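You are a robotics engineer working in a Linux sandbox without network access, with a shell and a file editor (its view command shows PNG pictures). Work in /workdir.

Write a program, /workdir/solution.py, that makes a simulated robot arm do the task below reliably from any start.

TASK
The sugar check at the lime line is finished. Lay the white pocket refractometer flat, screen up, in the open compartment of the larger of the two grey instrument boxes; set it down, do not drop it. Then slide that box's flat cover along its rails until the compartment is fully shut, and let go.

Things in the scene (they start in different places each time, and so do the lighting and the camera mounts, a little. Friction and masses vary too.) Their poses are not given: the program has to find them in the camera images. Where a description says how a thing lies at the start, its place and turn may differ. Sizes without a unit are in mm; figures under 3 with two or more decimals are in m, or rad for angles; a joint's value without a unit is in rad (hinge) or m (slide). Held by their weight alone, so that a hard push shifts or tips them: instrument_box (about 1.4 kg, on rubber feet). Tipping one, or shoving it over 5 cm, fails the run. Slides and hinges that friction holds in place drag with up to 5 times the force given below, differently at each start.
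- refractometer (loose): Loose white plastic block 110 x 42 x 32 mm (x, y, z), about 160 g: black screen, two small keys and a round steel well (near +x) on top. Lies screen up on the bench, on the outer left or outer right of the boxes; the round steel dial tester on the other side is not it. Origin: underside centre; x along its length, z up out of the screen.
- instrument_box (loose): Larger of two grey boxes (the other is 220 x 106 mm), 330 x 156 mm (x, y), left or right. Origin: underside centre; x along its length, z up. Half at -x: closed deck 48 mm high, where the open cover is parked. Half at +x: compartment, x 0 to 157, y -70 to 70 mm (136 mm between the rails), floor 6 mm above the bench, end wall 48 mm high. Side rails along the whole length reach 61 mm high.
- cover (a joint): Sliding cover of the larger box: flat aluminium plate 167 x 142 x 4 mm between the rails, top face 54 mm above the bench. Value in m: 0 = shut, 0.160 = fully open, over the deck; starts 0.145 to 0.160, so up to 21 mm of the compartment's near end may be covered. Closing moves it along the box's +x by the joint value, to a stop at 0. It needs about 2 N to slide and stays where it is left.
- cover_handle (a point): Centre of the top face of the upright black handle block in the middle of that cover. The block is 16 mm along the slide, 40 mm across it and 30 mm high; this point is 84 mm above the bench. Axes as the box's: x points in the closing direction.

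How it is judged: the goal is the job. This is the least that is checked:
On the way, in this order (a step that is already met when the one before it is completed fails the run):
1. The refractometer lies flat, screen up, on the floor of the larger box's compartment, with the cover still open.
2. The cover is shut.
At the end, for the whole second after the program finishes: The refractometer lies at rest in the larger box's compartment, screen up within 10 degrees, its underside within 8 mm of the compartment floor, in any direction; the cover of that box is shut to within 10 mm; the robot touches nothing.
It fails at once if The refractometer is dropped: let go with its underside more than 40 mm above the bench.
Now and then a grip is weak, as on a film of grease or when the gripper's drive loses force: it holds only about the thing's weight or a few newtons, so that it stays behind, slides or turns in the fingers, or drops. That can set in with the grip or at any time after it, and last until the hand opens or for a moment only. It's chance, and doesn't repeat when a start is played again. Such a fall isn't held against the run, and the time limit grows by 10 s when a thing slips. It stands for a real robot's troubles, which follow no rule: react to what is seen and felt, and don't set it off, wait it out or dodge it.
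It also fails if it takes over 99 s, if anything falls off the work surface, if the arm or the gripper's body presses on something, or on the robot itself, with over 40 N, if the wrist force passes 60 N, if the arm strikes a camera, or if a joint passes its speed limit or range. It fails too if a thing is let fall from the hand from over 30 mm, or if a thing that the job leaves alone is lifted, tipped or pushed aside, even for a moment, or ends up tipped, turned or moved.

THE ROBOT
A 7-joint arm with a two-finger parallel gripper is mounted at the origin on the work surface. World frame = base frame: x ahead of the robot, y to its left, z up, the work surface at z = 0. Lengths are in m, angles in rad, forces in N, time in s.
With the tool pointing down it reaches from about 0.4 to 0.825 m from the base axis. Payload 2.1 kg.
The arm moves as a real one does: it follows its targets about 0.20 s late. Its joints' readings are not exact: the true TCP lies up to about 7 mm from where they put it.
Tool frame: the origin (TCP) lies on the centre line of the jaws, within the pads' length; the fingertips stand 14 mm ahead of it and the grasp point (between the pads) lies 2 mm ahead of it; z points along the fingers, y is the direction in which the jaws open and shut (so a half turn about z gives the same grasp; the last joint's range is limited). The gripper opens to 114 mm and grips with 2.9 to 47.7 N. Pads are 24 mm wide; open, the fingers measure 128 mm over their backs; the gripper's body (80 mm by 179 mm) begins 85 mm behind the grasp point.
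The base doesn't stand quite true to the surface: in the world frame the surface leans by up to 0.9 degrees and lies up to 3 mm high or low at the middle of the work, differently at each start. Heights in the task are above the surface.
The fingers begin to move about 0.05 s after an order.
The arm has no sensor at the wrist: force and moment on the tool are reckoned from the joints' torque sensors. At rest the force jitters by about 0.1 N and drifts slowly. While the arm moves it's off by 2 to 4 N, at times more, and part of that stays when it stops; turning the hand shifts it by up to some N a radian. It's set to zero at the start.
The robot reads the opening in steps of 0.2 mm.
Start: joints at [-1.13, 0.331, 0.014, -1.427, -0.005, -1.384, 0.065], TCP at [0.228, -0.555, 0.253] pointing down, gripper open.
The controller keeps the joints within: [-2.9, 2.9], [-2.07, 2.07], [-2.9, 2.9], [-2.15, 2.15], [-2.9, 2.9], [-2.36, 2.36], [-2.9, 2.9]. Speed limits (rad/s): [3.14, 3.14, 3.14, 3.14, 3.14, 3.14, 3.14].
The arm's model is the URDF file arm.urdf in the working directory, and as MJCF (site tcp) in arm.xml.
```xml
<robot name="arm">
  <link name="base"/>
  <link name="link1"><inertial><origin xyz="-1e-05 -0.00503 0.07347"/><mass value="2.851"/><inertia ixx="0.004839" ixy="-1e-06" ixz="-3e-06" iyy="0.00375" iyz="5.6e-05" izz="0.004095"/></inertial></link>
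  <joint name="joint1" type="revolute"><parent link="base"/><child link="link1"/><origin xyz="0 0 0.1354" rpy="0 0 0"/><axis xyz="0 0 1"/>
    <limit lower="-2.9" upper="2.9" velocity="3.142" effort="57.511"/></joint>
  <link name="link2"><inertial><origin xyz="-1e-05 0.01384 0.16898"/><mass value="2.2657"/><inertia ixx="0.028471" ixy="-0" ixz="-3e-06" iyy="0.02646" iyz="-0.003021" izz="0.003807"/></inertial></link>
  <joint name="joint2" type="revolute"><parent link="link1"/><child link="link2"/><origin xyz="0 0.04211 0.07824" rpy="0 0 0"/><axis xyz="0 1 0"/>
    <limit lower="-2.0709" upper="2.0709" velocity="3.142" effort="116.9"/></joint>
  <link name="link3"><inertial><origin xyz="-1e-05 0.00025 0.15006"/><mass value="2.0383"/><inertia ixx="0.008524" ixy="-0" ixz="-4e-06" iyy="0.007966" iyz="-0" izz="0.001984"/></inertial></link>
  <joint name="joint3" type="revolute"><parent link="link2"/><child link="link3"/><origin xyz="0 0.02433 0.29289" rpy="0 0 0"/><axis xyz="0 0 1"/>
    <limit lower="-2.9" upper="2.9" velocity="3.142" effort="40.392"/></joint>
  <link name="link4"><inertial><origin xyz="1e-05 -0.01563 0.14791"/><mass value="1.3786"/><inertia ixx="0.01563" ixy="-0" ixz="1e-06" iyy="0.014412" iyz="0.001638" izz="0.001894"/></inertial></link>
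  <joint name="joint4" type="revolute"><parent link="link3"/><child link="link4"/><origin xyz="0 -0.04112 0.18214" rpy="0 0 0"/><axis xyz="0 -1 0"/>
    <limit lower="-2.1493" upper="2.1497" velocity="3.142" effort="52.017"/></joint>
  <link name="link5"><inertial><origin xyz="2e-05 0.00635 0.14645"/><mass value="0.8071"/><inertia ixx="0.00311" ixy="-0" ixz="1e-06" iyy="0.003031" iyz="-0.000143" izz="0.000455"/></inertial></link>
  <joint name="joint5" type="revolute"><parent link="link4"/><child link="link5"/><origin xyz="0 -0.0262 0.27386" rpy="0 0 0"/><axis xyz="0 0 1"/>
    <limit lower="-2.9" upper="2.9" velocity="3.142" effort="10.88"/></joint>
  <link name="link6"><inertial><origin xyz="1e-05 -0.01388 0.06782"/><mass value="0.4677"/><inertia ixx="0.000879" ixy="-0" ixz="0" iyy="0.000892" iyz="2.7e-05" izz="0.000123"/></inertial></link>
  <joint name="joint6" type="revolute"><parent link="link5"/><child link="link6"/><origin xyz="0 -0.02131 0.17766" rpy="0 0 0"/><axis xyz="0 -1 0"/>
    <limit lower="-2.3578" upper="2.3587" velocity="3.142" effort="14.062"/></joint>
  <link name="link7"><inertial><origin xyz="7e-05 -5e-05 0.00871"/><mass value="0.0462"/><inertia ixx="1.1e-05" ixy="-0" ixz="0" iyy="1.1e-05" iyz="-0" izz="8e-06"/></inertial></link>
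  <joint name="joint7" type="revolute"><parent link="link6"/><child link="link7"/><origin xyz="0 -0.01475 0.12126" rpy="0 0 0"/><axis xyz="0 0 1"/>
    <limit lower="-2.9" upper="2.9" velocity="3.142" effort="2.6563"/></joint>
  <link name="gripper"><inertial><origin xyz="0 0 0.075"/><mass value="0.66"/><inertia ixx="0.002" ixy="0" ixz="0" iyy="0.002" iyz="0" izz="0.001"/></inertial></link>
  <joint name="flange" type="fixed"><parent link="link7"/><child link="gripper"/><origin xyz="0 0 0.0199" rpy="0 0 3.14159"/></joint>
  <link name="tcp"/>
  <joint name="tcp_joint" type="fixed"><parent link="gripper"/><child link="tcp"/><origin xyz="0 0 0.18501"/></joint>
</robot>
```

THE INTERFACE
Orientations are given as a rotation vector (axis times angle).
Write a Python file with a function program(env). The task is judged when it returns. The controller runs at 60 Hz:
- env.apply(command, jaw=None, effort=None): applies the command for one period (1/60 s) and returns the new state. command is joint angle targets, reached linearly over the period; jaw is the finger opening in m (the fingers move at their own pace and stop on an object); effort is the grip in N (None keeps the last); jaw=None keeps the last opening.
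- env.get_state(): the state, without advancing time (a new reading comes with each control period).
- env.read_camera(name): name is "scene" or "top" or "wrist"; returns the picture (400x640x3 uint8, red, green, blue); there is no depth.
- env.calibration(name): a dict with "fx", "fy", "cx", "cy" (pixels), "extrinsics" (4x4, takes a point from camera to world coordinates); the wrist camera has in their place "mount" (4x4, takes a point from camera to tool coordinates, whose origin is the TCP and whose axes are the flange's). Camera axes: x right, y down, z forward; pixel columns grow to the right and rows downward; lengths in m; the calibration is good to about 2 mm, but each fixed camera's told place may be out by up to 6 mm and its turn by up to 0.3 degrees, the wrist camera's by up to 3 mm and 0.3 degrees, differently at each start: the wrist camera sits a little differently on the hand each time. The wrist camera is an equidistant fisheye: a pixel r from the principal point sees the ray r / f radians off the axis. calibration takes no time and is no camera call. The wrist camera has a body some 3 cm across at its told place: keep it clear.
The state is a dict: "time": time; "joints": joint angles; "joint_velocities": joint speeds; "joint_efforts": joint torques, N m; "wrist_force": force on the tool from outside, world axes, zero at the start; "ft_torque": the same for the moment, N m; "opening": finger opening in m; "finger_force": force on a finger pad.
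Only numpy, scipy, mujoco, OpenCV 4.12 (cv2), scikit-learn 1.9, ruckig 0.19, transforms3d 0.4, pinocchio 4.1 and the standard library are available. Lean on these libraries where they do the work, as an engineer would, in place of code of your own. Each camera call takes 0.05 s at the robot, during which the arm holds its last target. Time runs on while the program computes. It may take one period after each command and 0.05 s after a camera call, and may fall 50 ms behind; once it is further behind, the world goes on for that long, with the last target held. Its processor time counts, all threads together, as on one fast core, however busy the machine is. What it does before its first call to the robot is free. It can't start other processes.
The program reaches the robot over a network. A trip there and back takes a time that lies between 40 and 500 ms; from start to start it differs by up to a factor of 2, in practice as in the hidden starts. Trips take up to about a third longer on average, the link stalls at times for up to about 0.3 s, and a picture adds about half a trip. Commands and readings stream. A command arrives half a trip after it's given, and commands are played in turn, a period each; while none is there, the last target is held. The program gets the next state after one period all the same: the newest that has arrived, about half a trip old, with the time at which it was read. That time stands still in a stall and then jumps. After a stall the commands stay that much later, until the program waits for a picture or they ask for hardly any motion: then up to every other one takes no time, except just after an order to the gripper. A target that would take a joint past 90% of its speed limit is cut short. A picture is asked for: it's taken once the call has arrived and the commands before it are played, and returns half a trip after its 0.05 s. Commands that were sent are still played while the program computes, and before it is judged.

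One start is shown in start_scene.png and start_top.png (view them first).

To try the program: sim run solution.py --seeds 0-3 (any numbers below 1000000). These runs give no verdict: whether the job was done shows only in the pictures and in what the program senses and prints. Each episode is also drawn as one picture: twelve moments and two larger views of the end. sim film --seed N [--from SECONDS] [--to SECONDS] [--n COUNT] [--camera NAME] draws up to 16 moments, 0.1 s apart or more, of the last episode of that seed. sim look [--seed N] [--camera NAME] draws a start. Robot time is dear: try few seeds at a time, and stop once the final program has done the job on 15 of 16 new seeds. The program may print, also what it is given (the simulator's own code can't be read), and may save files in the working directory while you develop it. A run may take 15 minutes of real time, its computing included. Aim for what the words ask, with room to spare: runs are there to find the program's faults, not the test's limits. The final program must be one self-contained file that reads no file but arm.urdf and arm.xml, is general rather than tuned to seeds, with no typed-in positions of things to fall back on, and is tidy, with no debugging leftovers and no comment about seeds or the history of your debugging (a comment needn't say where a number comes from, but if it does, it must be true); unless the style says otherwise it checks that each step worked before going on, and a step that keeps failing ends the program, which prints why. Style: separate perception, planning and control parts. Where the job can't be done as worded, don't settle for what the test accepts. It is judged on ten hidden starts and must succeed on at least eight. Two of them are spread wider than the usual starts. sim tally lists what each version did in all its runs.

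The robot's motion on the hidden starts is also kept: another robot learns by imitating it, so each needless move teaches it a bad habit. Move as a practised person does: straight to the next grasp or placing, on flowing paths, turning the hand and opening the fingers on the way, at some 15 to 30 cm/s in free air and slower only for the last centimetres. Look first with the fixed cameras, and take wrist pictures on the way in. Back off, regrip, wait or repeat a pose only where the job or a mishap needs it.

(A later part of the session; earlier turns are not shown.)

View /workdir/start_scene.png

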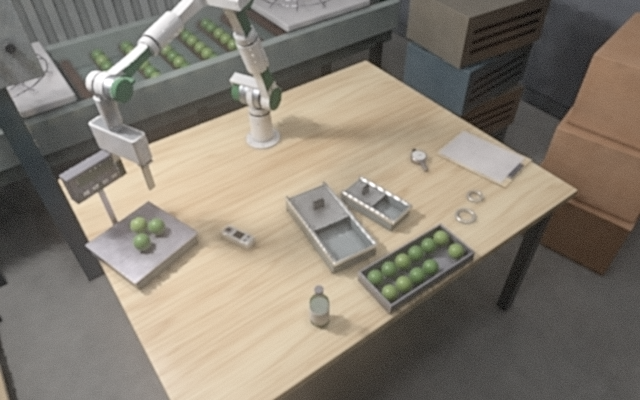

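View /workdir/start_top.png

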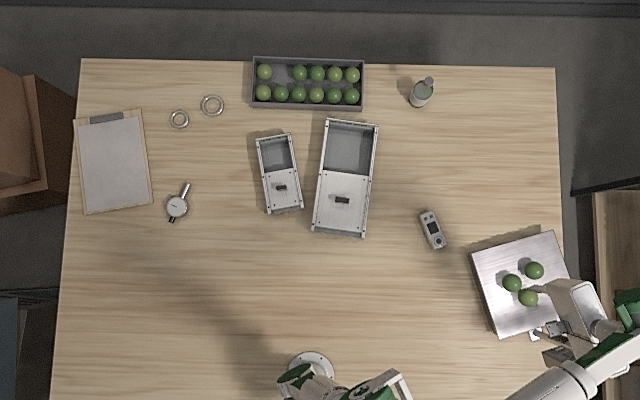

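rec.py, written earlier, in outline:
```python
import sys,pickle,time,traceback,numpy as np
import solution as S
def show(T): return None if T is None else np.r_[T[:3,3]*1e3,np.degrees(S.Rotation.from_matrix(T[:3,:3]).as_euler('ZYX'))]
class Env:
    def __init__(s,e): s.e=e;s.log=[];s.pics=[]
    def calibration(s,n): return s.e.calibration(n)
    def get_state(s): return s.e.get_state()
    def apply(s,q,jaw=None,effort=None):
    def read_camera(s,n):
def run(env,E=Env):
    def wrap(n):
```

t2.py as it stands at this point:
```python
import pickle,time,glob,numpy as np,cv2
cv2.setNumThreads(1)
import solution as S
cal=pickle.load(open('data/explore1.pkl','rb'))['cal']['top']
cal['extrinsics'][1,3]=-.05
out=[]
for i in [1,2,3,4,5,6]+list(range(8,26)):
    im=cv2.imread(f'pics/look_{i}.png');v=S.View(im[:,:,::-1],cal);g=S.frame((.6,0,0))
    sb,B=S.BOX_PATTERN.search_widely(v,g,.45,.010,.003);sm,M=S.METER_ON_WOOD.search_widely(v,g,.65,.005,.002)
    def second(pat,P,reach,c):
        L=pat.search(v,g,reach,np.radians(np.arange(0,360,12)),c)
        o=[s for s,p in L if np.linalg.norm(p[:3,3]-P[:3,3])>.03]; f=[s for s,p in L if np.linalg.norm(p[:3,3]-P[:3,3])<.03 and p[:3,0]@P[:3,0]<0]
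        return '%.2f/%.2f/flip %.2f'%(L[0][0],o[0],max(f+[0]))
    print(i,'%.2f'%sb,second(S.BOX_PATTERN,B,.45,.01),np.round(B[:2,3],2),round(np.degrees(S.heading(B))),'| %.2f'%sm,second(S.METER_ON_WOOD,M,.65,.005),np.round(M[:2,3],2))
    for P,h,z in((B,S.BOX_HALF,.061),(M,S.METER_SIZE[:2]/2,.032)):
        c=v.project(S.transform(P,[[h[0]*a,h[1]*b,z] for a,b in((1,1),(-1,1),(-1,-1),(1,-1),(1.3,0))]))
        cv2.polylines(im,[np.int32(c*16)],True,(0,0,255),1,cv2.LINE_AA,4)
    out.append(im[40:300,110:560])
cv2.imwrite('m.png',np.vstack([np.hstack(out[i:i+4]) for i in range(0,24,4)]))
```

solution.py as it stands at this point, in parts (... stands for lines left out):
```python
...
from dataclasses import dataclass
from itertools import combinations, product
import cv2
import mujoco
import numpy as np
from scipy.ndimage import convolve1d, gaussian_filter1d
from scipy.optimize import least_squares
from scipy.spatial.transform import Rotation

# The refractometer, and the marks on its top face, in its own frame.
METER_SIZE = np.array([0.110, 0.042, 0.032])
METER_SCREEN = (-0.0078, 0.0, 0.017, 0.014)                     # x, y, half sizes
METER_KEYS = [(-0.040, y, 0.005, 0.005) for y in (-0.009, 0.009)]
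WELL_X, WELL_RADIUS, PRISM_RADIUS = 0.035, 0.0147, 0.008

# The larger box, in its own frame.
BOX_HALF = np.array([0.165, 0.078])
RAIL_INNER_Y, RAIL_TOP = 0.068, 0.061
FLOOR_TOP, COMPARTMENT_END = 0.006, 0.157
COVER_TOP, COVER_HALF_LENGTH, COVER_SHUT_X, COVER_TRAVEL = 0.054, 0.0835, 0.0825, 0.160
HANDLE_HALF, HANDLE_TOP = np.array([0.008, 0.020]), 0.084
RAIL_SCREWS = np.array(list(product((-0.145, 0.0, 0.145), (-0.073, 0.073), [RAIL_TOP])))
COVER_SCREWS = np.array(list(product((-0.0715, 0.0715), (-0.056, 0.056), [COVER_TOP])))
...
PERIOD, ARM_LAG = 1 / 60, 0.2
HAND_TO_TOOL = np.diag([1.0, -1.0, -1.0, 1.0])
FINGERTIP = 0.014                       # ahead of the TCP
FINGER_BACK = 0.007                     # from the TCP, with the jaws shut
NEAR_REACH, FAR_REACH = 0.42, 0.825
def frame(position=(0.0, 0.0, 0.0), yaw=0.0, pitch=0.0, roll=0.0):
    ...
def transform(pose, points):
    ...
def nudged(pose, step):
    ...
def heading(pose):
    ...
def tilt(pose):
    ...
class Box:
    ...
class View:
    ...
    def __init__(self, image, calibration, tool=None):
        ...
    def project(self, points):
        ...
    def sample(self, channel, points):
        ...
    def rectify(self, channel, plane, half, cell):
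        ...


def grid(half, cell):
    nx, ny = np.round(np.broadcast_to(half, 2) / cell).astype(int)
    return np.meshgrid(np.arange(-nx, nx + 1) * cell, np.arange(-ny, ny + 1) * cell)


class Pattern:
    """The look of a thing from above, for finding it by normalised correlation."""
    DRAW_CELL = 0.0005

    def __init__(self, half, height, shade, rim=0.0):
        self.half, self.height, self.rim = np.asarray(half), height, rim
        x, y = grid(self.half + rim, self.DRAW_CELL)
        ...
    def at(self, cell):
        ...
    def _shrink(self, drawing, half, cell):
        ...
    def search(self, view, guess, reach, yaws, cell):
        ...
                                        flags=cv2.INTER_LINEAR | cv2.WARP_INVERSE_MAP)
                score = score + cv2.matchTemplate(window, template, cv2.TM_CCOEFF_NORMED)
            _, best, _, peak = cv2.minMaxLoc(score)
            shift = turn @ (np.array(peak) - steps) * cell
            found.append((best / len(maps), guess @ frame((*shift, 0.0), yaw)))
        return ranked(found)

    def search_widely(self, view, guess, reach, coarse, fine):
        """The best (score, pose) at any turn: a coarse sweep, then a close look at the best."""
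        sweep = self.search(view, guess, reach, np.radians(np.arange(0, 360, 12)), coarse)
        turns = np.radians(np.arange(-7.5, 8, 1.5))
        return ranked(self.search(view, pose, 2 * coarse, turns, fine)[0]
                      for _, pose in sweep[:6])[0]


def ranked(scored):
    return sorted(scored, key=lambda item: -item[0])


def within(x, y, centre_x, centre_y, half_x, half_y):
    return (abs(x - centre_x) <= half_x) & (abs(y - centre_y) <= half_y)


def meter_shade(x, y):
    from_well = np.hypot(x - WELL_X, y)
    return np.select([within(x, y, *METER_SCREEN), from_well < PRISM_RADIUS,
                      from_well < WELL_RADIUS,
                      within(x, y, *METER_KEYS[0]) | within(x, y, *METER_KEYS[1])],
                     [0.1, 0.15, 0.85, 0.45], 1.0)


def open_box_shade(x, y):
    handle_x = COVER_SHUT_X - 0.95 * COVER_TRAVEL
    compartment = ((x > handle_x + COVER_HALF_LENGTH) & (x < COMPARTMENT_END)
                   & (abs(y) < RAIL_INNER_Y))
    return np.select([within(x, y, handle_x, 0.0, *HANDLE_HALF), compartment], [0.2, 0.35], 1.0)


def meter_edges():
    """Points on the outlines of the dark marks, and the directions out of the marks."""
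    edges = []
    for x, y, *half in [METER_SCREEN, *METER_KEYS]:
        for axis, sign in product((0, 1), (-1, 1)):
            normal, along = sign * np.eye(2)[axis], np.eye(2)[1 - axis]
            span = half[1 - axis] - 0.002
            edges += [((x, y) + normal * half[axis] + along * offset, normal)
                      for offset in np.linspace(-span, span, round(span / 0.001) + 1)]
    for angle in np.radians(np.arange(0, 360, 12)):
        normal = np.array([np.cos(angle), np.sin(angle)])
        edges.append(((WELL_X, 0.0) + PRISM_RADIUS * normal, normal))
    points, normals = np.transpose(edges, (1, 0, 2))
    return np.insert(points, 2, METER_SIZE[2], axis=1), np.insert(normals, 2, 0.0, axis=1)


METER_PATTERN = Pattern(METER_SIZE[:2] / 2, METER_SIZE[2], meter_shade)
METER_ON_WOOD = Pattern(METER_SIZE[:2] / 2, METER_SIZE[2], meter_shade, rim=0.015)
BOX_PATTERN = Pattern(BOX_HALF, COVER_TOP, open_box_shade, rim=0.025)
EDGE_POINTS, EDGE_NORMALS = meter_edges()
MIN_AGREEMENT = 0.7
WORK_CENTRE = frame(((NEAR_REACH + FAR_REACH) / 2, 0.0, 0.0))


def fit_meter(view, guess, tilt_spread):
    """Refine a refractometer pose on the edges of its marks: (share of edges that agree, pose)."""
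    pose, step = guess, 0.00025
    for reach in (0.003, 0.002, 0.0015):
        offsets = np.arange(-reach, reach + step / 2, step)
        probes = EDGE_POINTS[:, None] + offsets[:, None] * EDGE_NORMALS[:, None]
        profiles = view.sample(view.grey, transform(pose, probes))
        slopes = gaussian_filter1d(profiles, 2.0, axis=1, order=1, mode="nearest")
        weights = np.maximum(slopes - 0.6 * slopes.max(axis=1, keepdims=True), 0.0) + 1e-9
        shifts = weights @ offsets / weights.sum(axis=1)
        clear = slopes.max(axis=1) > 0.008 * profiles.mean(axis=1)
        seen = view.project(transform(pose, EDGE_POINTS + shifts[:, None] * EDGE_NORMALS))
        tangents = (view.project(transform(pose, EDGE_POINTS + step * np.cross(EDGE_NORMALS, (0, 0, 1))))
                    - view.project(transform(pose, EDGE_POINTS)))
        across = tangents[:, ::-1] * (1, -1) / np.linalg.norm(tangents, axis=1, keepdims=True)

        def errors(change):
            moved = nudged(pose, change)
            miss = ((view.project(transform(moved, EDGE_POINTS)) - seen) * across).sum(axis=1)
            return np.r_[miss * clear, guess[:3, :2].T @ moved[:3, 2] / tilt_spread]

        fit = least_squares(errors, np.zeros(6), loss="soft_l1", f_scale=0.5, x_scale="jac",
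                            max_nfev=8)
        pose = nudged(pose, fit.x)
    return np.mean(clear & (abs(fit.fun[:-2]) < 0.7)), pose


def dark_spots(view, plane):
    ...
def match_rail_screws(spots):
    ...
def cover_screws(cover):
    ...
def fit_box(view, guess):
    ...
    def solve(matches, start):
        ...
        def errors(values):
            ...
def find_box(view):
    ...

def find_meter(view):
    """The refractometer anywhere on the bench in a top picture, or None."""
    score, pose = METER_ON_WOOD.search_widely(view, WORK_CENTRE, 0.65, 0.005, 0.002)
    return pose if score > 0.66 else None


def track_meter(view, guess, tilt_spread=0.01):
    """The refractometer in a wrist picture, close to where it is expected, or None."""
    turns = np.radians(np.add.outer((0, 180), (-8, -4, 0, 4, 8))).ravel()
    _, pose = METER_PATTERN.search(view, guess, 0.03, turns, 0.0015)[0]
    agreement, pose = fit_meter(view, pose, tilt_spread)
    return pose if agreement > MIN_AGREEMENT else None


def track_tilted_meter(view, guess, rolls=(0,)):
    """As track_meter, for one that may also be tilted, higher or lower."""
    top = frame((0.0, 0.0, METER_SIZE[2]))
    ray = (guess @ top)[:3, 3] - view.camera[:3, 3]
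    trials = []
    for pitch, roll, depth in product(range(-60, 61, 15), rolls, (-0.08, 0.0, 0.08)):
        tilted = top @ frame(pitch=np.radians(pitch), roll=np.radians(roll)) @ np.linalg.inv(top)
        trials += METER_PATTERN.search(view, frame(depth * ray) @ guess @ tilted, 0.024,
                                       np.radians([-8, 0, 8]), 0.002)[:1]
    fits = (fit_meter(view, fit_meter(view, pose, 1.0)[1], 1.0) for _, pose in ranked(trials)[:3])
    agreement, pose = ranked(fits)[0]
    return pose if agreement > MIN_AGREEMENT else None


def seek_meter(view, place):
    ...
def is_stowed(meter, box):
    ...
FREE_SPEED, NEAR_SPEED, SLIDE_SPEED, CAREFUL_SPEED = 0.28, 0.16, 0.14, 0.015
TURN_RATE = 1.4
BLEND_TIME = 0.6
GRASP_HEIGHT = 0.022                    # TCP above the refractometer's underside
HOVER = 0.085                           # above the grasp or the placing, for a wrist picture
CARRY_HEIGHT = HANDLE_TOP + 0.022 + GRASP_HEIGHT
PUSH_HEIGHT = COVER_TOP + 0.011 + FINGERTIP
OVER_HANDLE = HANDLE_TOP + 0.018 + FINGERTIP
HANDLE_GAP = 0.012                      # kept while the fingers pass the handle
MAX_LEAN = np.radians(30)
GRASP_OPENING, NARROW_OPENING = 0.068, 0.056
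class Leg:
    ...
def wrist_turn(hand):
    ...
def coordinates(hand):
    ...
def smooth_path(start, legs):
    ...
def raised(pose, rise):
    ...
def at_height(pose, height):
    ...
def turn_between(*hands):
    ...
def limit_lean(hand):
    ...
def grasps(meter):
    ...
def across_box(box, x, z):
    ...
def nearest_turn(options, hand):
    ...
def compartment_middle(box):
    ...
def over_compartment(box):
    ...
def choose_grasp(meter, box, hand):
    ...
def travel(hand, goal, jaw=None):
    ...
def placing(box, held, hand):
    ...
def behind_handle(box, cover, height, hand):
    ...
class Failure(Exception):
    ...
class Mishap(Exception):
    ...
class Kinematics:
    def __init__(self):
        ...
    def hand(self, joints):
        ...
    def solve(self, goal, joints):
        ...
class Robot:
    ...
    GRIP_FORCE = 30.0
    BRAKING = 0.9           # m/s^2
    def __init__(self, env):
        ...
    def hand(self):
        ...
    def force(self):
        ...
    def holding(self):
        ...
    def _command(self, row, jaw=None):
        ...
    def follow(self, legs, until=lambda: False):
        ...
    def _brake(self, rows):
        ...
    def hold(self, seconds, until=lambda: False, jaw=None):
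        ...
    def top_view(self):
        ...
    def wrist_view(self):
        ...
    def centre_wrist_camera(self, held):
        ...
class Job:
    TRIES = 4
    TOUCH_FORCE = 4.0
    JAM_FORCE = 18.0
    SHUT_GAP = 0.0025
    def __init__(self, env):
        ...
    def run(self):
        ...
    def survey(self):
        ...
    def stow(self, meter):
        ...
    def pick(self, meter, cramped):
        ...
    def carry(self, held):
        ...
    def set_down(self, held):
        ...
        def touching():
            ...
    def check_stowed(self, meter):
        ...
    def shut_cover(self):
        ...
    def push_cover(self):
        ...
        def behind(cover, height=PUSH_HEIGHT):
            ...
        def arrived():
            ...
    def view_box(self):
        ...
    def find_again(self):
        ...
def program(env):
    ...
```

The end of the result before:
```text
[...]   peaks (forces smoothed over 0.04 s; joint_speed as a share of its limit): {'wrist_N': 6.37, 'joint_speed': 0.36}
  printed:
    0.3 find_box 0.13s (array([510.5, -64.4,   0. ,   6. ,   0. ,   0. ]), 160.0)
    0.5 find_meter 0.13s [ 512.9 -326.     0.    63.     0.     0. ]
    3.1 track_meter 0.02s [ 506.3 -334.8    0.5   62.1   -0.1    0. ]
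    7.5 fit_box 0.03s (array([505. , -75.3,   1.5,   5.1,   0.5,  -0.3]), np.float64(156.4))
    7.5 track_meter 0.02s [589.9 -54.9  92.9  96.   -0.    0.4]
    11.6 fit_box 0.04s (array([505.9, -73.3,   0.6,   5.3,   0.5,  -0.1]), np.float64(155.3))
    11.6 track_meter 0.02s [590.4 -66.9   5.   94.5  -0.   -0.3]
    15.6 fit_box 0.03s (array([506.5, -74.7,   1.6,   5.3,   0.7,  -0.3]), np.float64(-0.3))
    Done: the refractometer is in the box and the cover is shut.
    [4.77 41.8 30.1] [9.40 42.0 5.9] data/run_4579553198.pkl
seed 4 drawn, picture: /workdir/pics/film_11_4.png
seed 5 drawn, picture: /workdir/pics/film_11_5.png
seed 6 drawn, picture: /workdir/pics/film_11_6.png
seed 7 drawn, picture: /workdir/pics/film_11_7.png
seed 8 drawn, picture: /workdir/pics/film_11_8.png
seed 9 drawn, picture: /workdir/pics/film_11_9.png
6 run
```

```bash
cd /workdir; python3 -c "
import pickle,cv2,numpy as np
d=pickle.load(open('data/run_4562612353.pkl','rb'))
im=[p['im'][:,:,::-1] for p in d['pics'][1:]]
cv2.imwrite('m.png',np.vstack([np.hstack(im[:3]),np.hstack(im[3:6])]))"
```

View /workdir/m.png

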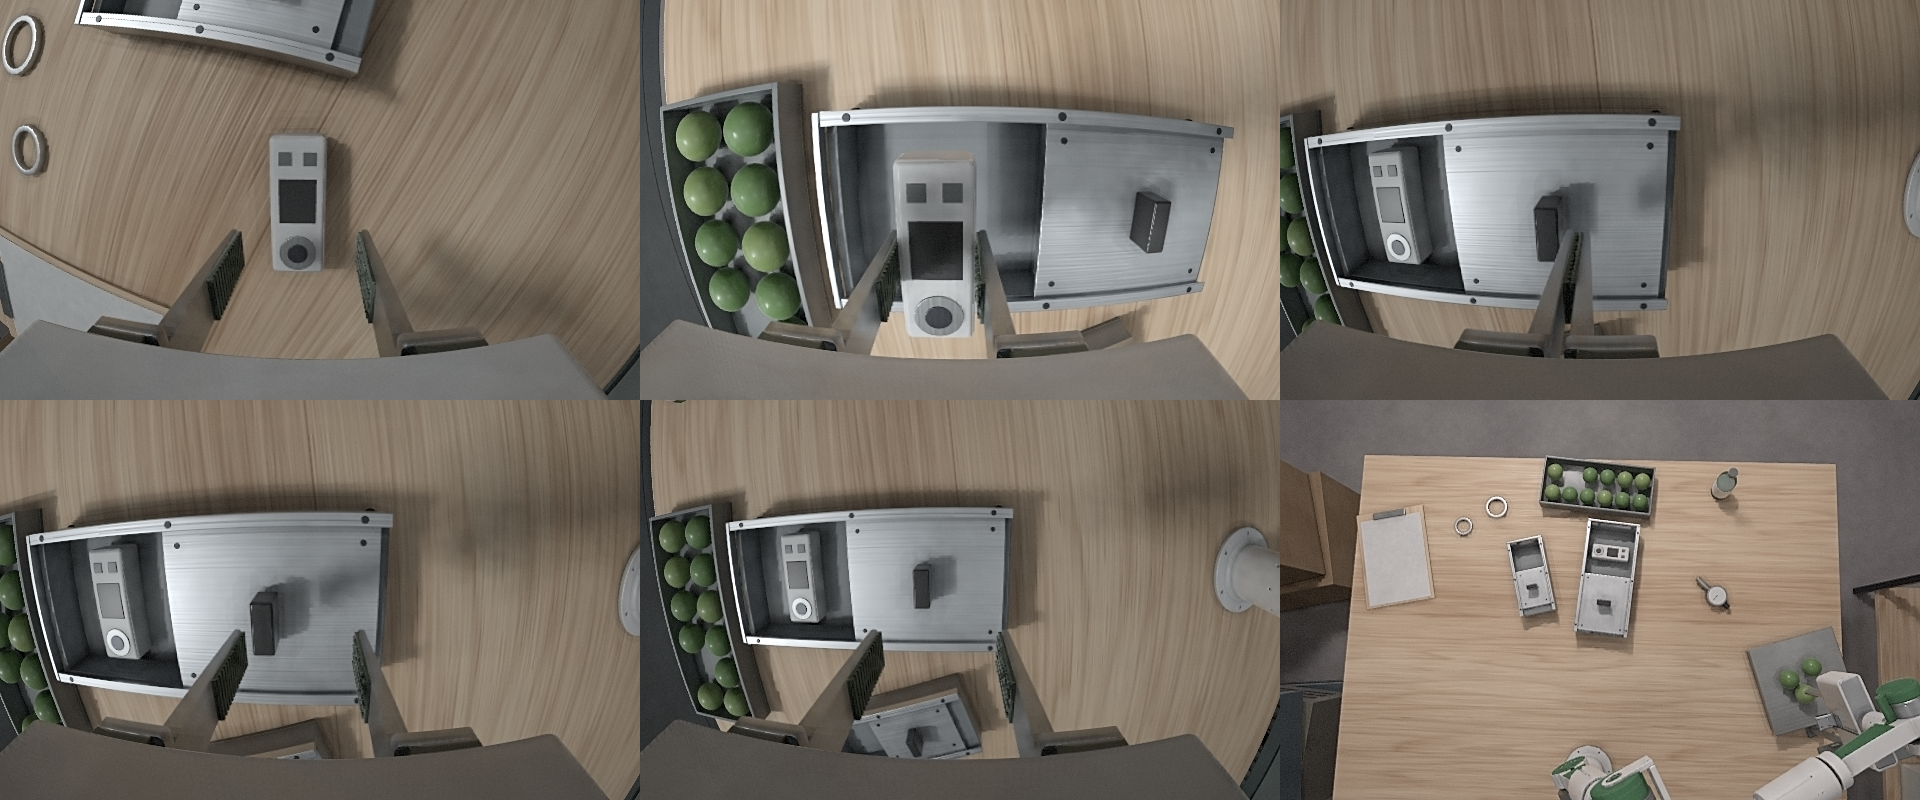

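```bash
cd /workdir; python3 - <<'E'
s=open('solution.py').read()
a=s.index("class Pattern:");b=s.index("    def search_widely(")
s=s[:a]+'''def edge_strength(image):
    """Relative contrast along x and y, of either sign: glare can turn dark marks bright."""
    shade = cv2.GaussianBlur(np.log(image + 20.0), (0, 0), 0.6)
    slopes = abs(np.dstack([cv2.Sobel(shade, -1, dx, 1 - dx, scale=0.125) for dx in (1, 0)]))
    return slopes / (slopes.sum(axis=2, keepdims=True) + 0.05)


class Cue:
    """One side of a thing's look from above: a drawing to hold against a picture's channel."""
    DRAW_CELL = 0.0005

    def __init__(self, channel, draw, half, feature=np.asarray):
        self.channel, self.half, self.feature = channel, half, feature
        self.drawing = draw(*grid(half, self.DRAW_CELL)).astype(np.float32)
        self.templates = {}

    def template(self, cell):
        if cell not in self.templates:
            x, y = (np.float32(axis / self.DRAW_CELL + (size - 1) / 2)
                    for axis, size in zip(grid(self.half, cell), self.drawing.shape[::-1]))
            blurred = cv2.GaussianBlur(self.drawing, (0, 0), 0.6 * cell / self.DRAW_CELL)
            self.templates[cell] = self.feature(
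                cv2.remap(blurred, x, y, cv2.INTER_LINEAR, borderMode=cv2.BORDER_REPLICATE))
        return self.templates[cell]

    def correlate(self, image, turn, steps, cell):
        """Scores over the shifts about the middle of a rectified picture, at one turn."""
        template = self.template(cell)
        size = np.array(template.shape[1::-1]) + 2 * steps
        warp = np.column_stack([turn, (len(image) - 1) / 2 - turn @ ((size - 1) / 2)])
        window = cv2.warpAffine(image, warp, size, flags=cv2.INTER_LINEAR | cv2.WARP_INVERSE_MAP,
                                borderMode=cv2.BORDER_REPLICATE)
        return cv2.matchTemplate(self.feature(window), template, cv2.TM_CCOEFF_NORMED)


class Pattern:
    """Finds a thing by the mean correlation of its cues, which lie at a height on it."""

    def __init__(self, height, *cues):
        self.height, self.cues = height, cues

    def search(self, view, guess, reach, yaws, cell):
        """(score, pose) at each turn from the guess, shifted by up to reach; best first."""
        plane = guess @ frame((0.0, 0.0, self.height))
        images = [view.rectify(getattr(view, cue.channel), plane, np.hypot(*cue.half) + 1.2 * reach, cell)
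                  for cue in self.cues]
        steps, found = round(reach / cell), []
        for yaw in yaws:
            turn = np.array([[np.cos(yaw), -np.sin(yaw)], [np.sin(yaw), np.cos(yaw)]])
            scores = sum(cue.correlate(image, turn, steps, cell)
                         for cue, image in zip(self.cues, images))
            _, best, _, peak = cv2.minMaxLoc(scores)
            shift = turn @ (np.array(peak) - steps) * cell
            found.append((best / len(self.cues), guess @ frame((*shift, 0.0), yaw)))
        return ranked(found)

'''+s[b:]
a=s.index("def meter_shade(");b=s.index("def meter_edges(")
s=s[:a]+'''def draw_meter(x, y):
    from_well = np.hypot(x - WELL_X, y)
    keys = within(x, y, *METER_KEYS[0]) | within(x, y, *METER_KEYS[1])
    return np.select([within(x, y, *METER_SCREEN), from_well < PRISM_RADIUS, from_well < WELL_RADIUS,
                      keys, within(x, y, 0.0, 0.0, *METER_HALF)], [60, 65, 125, 95, 165], 125)


def draw_open_box(x, y):
    handle_x = COVER_SHUT_X - 0.95 * COVER_TRAVEL
    compartment = ((x > handle_x + COVER_HALF_LENGTH) & (x < COMPARTMENT_END)
                   & (abs(y) < RAIL_INNER_Y))
    return np.select([within(x, y, handle_x, 0.0, *HANDLE_HALF), compartment], [60, 85, ], 190)


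def wood_around(half, margin):
    return Cue("warmth", lambda x, y: ~within(x, y, 0.0, 0.0, *half), half + margin)


'''.replace("85, ]","85]")+s[b:]
a=s.index("METER_PATTERN =");b=s.index("EDGE_POINTS, EDGE_NORMALS =")
s=s[:a]+'''METER_MARKS = Cue("grey", draw_meter, METER_HALF + 0.003, edge_strength)
METER_PATTERN = Pattern(METER_SIZE[2], METER_MARKS)
METER_ON_WOOD = Pattern(METER_SIZE[2], METER_MARKS, wood_around(METER_HALF, 0.015))
BOX_PATTERN = Pattern(COVER_TOP, Cue("grey", draw_open_box, BOX_HALF - 0.004),
                      wood_around(BOX_HALF, 0.025))
'''+s[b:]
s=s.replace("METER_SCREEN = (","METER_HALF = METER_SIZE[:2] / 2\nMETER_SCREEN = (",1)
s=s.replace("""    for angle in np.radians(np.arange(0, 360, 12)):
        normal = np.array([np.cos(angle), np.sin(angle)])
        edges.append(((WELL_X, 0.0) + PRISM_RADIUS * normal, normal))""","""    for radius, angle in product((PRISM_RADIUS, WELL_RADIUS), np.radians(np.arange(0, 360, 15))):
        normal = np.array([np.cos(angle), np.sin(angle)])
        edges.append(((WELL_X, 0.0) + radius * normal, normal))""")
s=s.replace('slopes = gaussian_filter1d(profiles, 2.0, axis=1, order=1, mode="nearest")','slopes = abs(gaussian_filter1d(profiles, 2.0, axis=1, order=1, mode="nearest"))')
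s=s.replace("""    return np.mean(clear & (abs(fit.fun[:-2]) < 0.7)), pose""","""    global AG; AG=np.mean(clear & (abs(fit.fun[:-2]) < 0.7))
    return METER_PATTERN.search(view, pose, 0.0, [0.0], 0.001)[0][0], pose""")
s=s.replace("MIN_AGREEMENT = 0.7","MIN_AGREEMENT = 0.0")
open('solution.py','w').write(s)
E
cat > t4.py <<'E'
import pickle,time,glob,numpy as np,cv2
cv2.setNumThreads(1)
import solution as S
from rec import show
K=S.Kinematics()
def sc(v,P): return '%.2f/%.2f'%(S.METER_PATTERN.search(v,P,0.,[0.],.001)[0][0],getattr(S,'AG',0)) if P is not None else 'none'
for f in sorted(glob.glob('data/run_*')):
    d=pickle.load(open(f,'rb'))
    for n,i,a,r in d['calls']:
        if n!='track_meter':continue
        p=d['pics'][i];v=S.View(p['im'],d['cal']['wrist'],K.hand(p['after']['joints'])@S.HAND_TO_TOOL)
        P=S.track_meter(v,*a);s=sc(v,P)
        fl=S.fit_meter(v,P@S.frame((-.0156,0,0),np.pi),.1)
        neg=[S.track_meter(v,a[0]@S.frame((0,y,0)),.1) for y in(-.08,.08,.15,-.15)]
        t=time.process_time();w=S.METER_PATTERN.search_widely(v,S.frame((P[0,3]+.05,P[1,3]+.03,P[2,3]-.012)),.2,.004,.0015);t=time.process_time()-t
        print(f[-8:],i,s,'flip %.2f'%fl[0],'neg',[sc(v,x)[:4] for x in neg],'wide %.2f %.0fmm %.2fs'%(w[0],np.linalg.norm((w[1]-P)[:2,3])*1e3,t),show(P)-show(r) if r is not None else show(P))
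E
python3 t4.py; python3 t2.py | cut -d'|' -f2
```

```text
5527.pkl 1 0.74/0.98 flip 0.51 neg ['0.12', '0.16', '0.13', '0.15'] wide 0.75 4mm 0.13s [ 0.1  0.1 -0.  -0.   0.1 -0. ]
5527.pkl 2 0.71/0.91 flip 0.46 neg ['0.28', '0.15', '0.33', '0.34'] wide 0.72 5mm 0.13s [ 0.   0.5  0.1 -0.   0.6 -0.1]
5527.pkl 3 0.64/0.96 flip 0.38 neg ['0.22', '0.27', '0.24', '0.19'] wide 0.78 8mm 0.13s [-0.4  0.1 -0.2 -0.1  0.1  0.3]
1833.pkl 1 0.72/0.96 flip 0.49 neg ['0.14', '0.10', '0.17', '0.13'] wide 0.72 3mm 0.13s [ 0.   0.  -0.4 -0.   0.1 -0. ]
1833.pkl 2 0.61/0.89 flip 0.38 neg ['0.35', '0.23', '0.24', '0.15'] wide 0.35 132mm 0.13s [-0.3 -0.  -0.   0.1  0.1  0.6]
1833.pkl 3 0.65/0.95 flip 0.39 neg ['0.36', '0.15', '0.17', '0.19'] wide 0.75 9mm 0.13s [ 0.6  0.1 -0.   0.  -0.1  0.5]
8097.pkl 1 0.74/0.97 flip 0.53 neg ['0.12', '0.16', '0.08', '0.08'] wide 0.75 3mm 0.13s [ 0.   0.  -0.4  0.   0.1  0. ]
8097.pkl 2 0.68/0.90 flip 0.48 neg ['0.24', '0.30', '0.21', '0.21'] wide 0.30 128mm 0.13s [-0.3 -0.5  0.2 -0.1  0.6  0.5]
8097.pkl 3 0.65/0.96 flip 0.35 neg ['0.37', '0.27', '0.18', '0.20'] wide 0.72 8mm 0.13s [ 0.3 -0.4 -0.2 -0.1  0.5 -0. ]
5957.pkl 1 0.74/0.87 flip 0.49 neg ['0.20', '0.15', '0.16', '0.29'] wide 0.83 2mm 0.13s [-0.1  0.  -0.1 -0.  -0.1  0. ]
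5957.pkl 2 0.70/0.93 flip 0.45 neg ['0.15', '0.30', '0.27', '0.23'] wide 0.62 4mm 0.12s [-0.3 -0.4  0.  -0.1  0.6  0.5]
5957.pkl 3 0.68/0.99 flip 0.40 neg ['0.35', '0.16', '0.16', '0.21'] wide 0.75 8mm 0.13s [-0.3 -0.3 -0.1 -0.   0.5 -0.2]
2887.pkl 1 0.77/0.97 flip 0.49 neg ['0.10', '0.11', '0.11', '0.09'] wide 0.76 3mm 0.13s [-0.  -0.  -0.6  0.   0.1 -0. ]
2887.pkl 2 0.64/0.96 flip 0.45 neg ['0.24', '0.24', '0.11', '0.16'] wide 0.65 5mm 0.13s [-0.   0.1 -0.1  0.   0.2 -0.1]
2887.pkl 3 0.67/0.98 flip 0.37 neg ['0.22', '0.28', '0.22', '0.26'] wide 0.76 7mm 0.13s [-0.5  0.5  0.1  0.1  0.6 -0.2]
2353.pkl 1 0.80/0.97 flip 0.54 neg ['0.16', '0.16', '0.08', '0.09'] wide 0.76 4mm 0.12s [ 0.   0.  -0.4  0.   0.1 -0.1]
2353.pkl 2 0.67/0.91 flip 0.42 neg ['0.28', '0.20', '0.22', '0.11'] wide 0.62 5mm 0.12s [ 0.1 -0.4  0.   0.   0.6 -0.3]
2353.pkl 3 0.56/0.85 flip 0.31 neg ['0.33', '0.17', '0.17', '0.18'] wide 0.19 200mm 0.13s [641.8 -51.4  10.4  83.3  -1.1  -1.9]
3198.pkl 1 0.78/0.94 flip 0.52 neg ['0.13', '0.17', '0.14', '0.10'] wide 0.79 3mm 0.13s [ 0.1  0.  -0.6 -0.1  0.1 -0. ]
3198.pkl 2 0.64/0.90 flip 0.41 neg ['0.23', '0.30', '0.25', '0.19'] wide 0.34 165mm 0.12s [-0.1  0.2 -0.2 -0.  -0.2  0.1]
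3198.pkl 3 0.67/0.96 flip 0.40 neg ['0.32', '0.25', '0.14', '0.24'] wide 0.75 9mm 0.12s [-0.5 -0.1 -0.6  0.1  0.2 -0.1]
9122.pkl 1 0.81/0.99 flip 0.49 neg ['0.12', '0.08', '0.09', '0.18'] wide 0.79 4mm 0.14s [ 0.2  0.4  0.9 -0.  -0.1  0. ]
9122.pkl 2 0.68/0.76 flip 0.41 neg ['0.15', '0.24', '0.32', '0.19'] wide 0.62 9mm 0.13s [ 0.3  0.3  0.4 -0.1 -0.  -0.5]
9122.pkl 3 0.68/0.93 flip 0.40 neg ['0.23', '0.14', '0.23', '0.15'] wide 0.70 9mm 0.13s [-2.1 -0.1  0.2  0.2 -0.  -0.3]
 0.81 0.71/0.45/flip 0.61 [0.6  0.26]
 0.85 0.79/0.45/flip 0.65 [ 0.45 -0.34]
 0.81 0.71/0.49/flip 0.56 [ 0.53 -0.51]
 0.79 0.72/0.44/flip 0.61 [0.56 0.28]
 0.83 0.73/0.46/flip 0.61 [ 0.53 -0.43]
 0.80 0.70/0.46/flip 0.60 [0.52 0.32]
 0.89 0.72/0.47/flip 0.59 [ 0.61 -0.29]
 0.84 0.74/0.47/flip 0.63 [0.43 0.27]
 0.79 0.72/0.45/flip 0.63 [0.42 0.44]
 0.87 0.81/0.48/flip 0.63 [ 0.5  -0.36]
 0.87 0.75/0.46/flip 0.60 [ 0.58 -0.33]
 0.87 0.76/0.49/flip 0.61 [ 0.52 -0.33]
 0.84 0.76/0.47/flip 0.60 [0.47 0.34]
 0.81 0.68/0.45/flip 0.57 [0.48 0.27]
 0.82 0.70/0.48/flip 0.62 [0.43 0.26]
 0.85 0.71/0.46/flip 0.61 [ 0.52 -0.43]
 0.79 0.70/0.49/flip 0.60 [0.42 0.36]
 0.82 0.70/0.48/flip 0.64 [0.52 0.33]
 0.86 0.73/0.45/flip 0.63 [ 0.49 -0.33]
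 0.82 0.73/0.43/flip 0.62 [ 0.6  -0.38]
 0.79 0.75/0.46/flip 0.60 [0.56 0.29]
 0.84 0.74/0.45/flip 0.61 [0.44 0.29]
 0.84 0.72/0.48/flip 0.60 [ 0.63 -0.4 ]
 0.83 0.77/0.45/flip 0.61 [ 0.49 -0.4 ]
```

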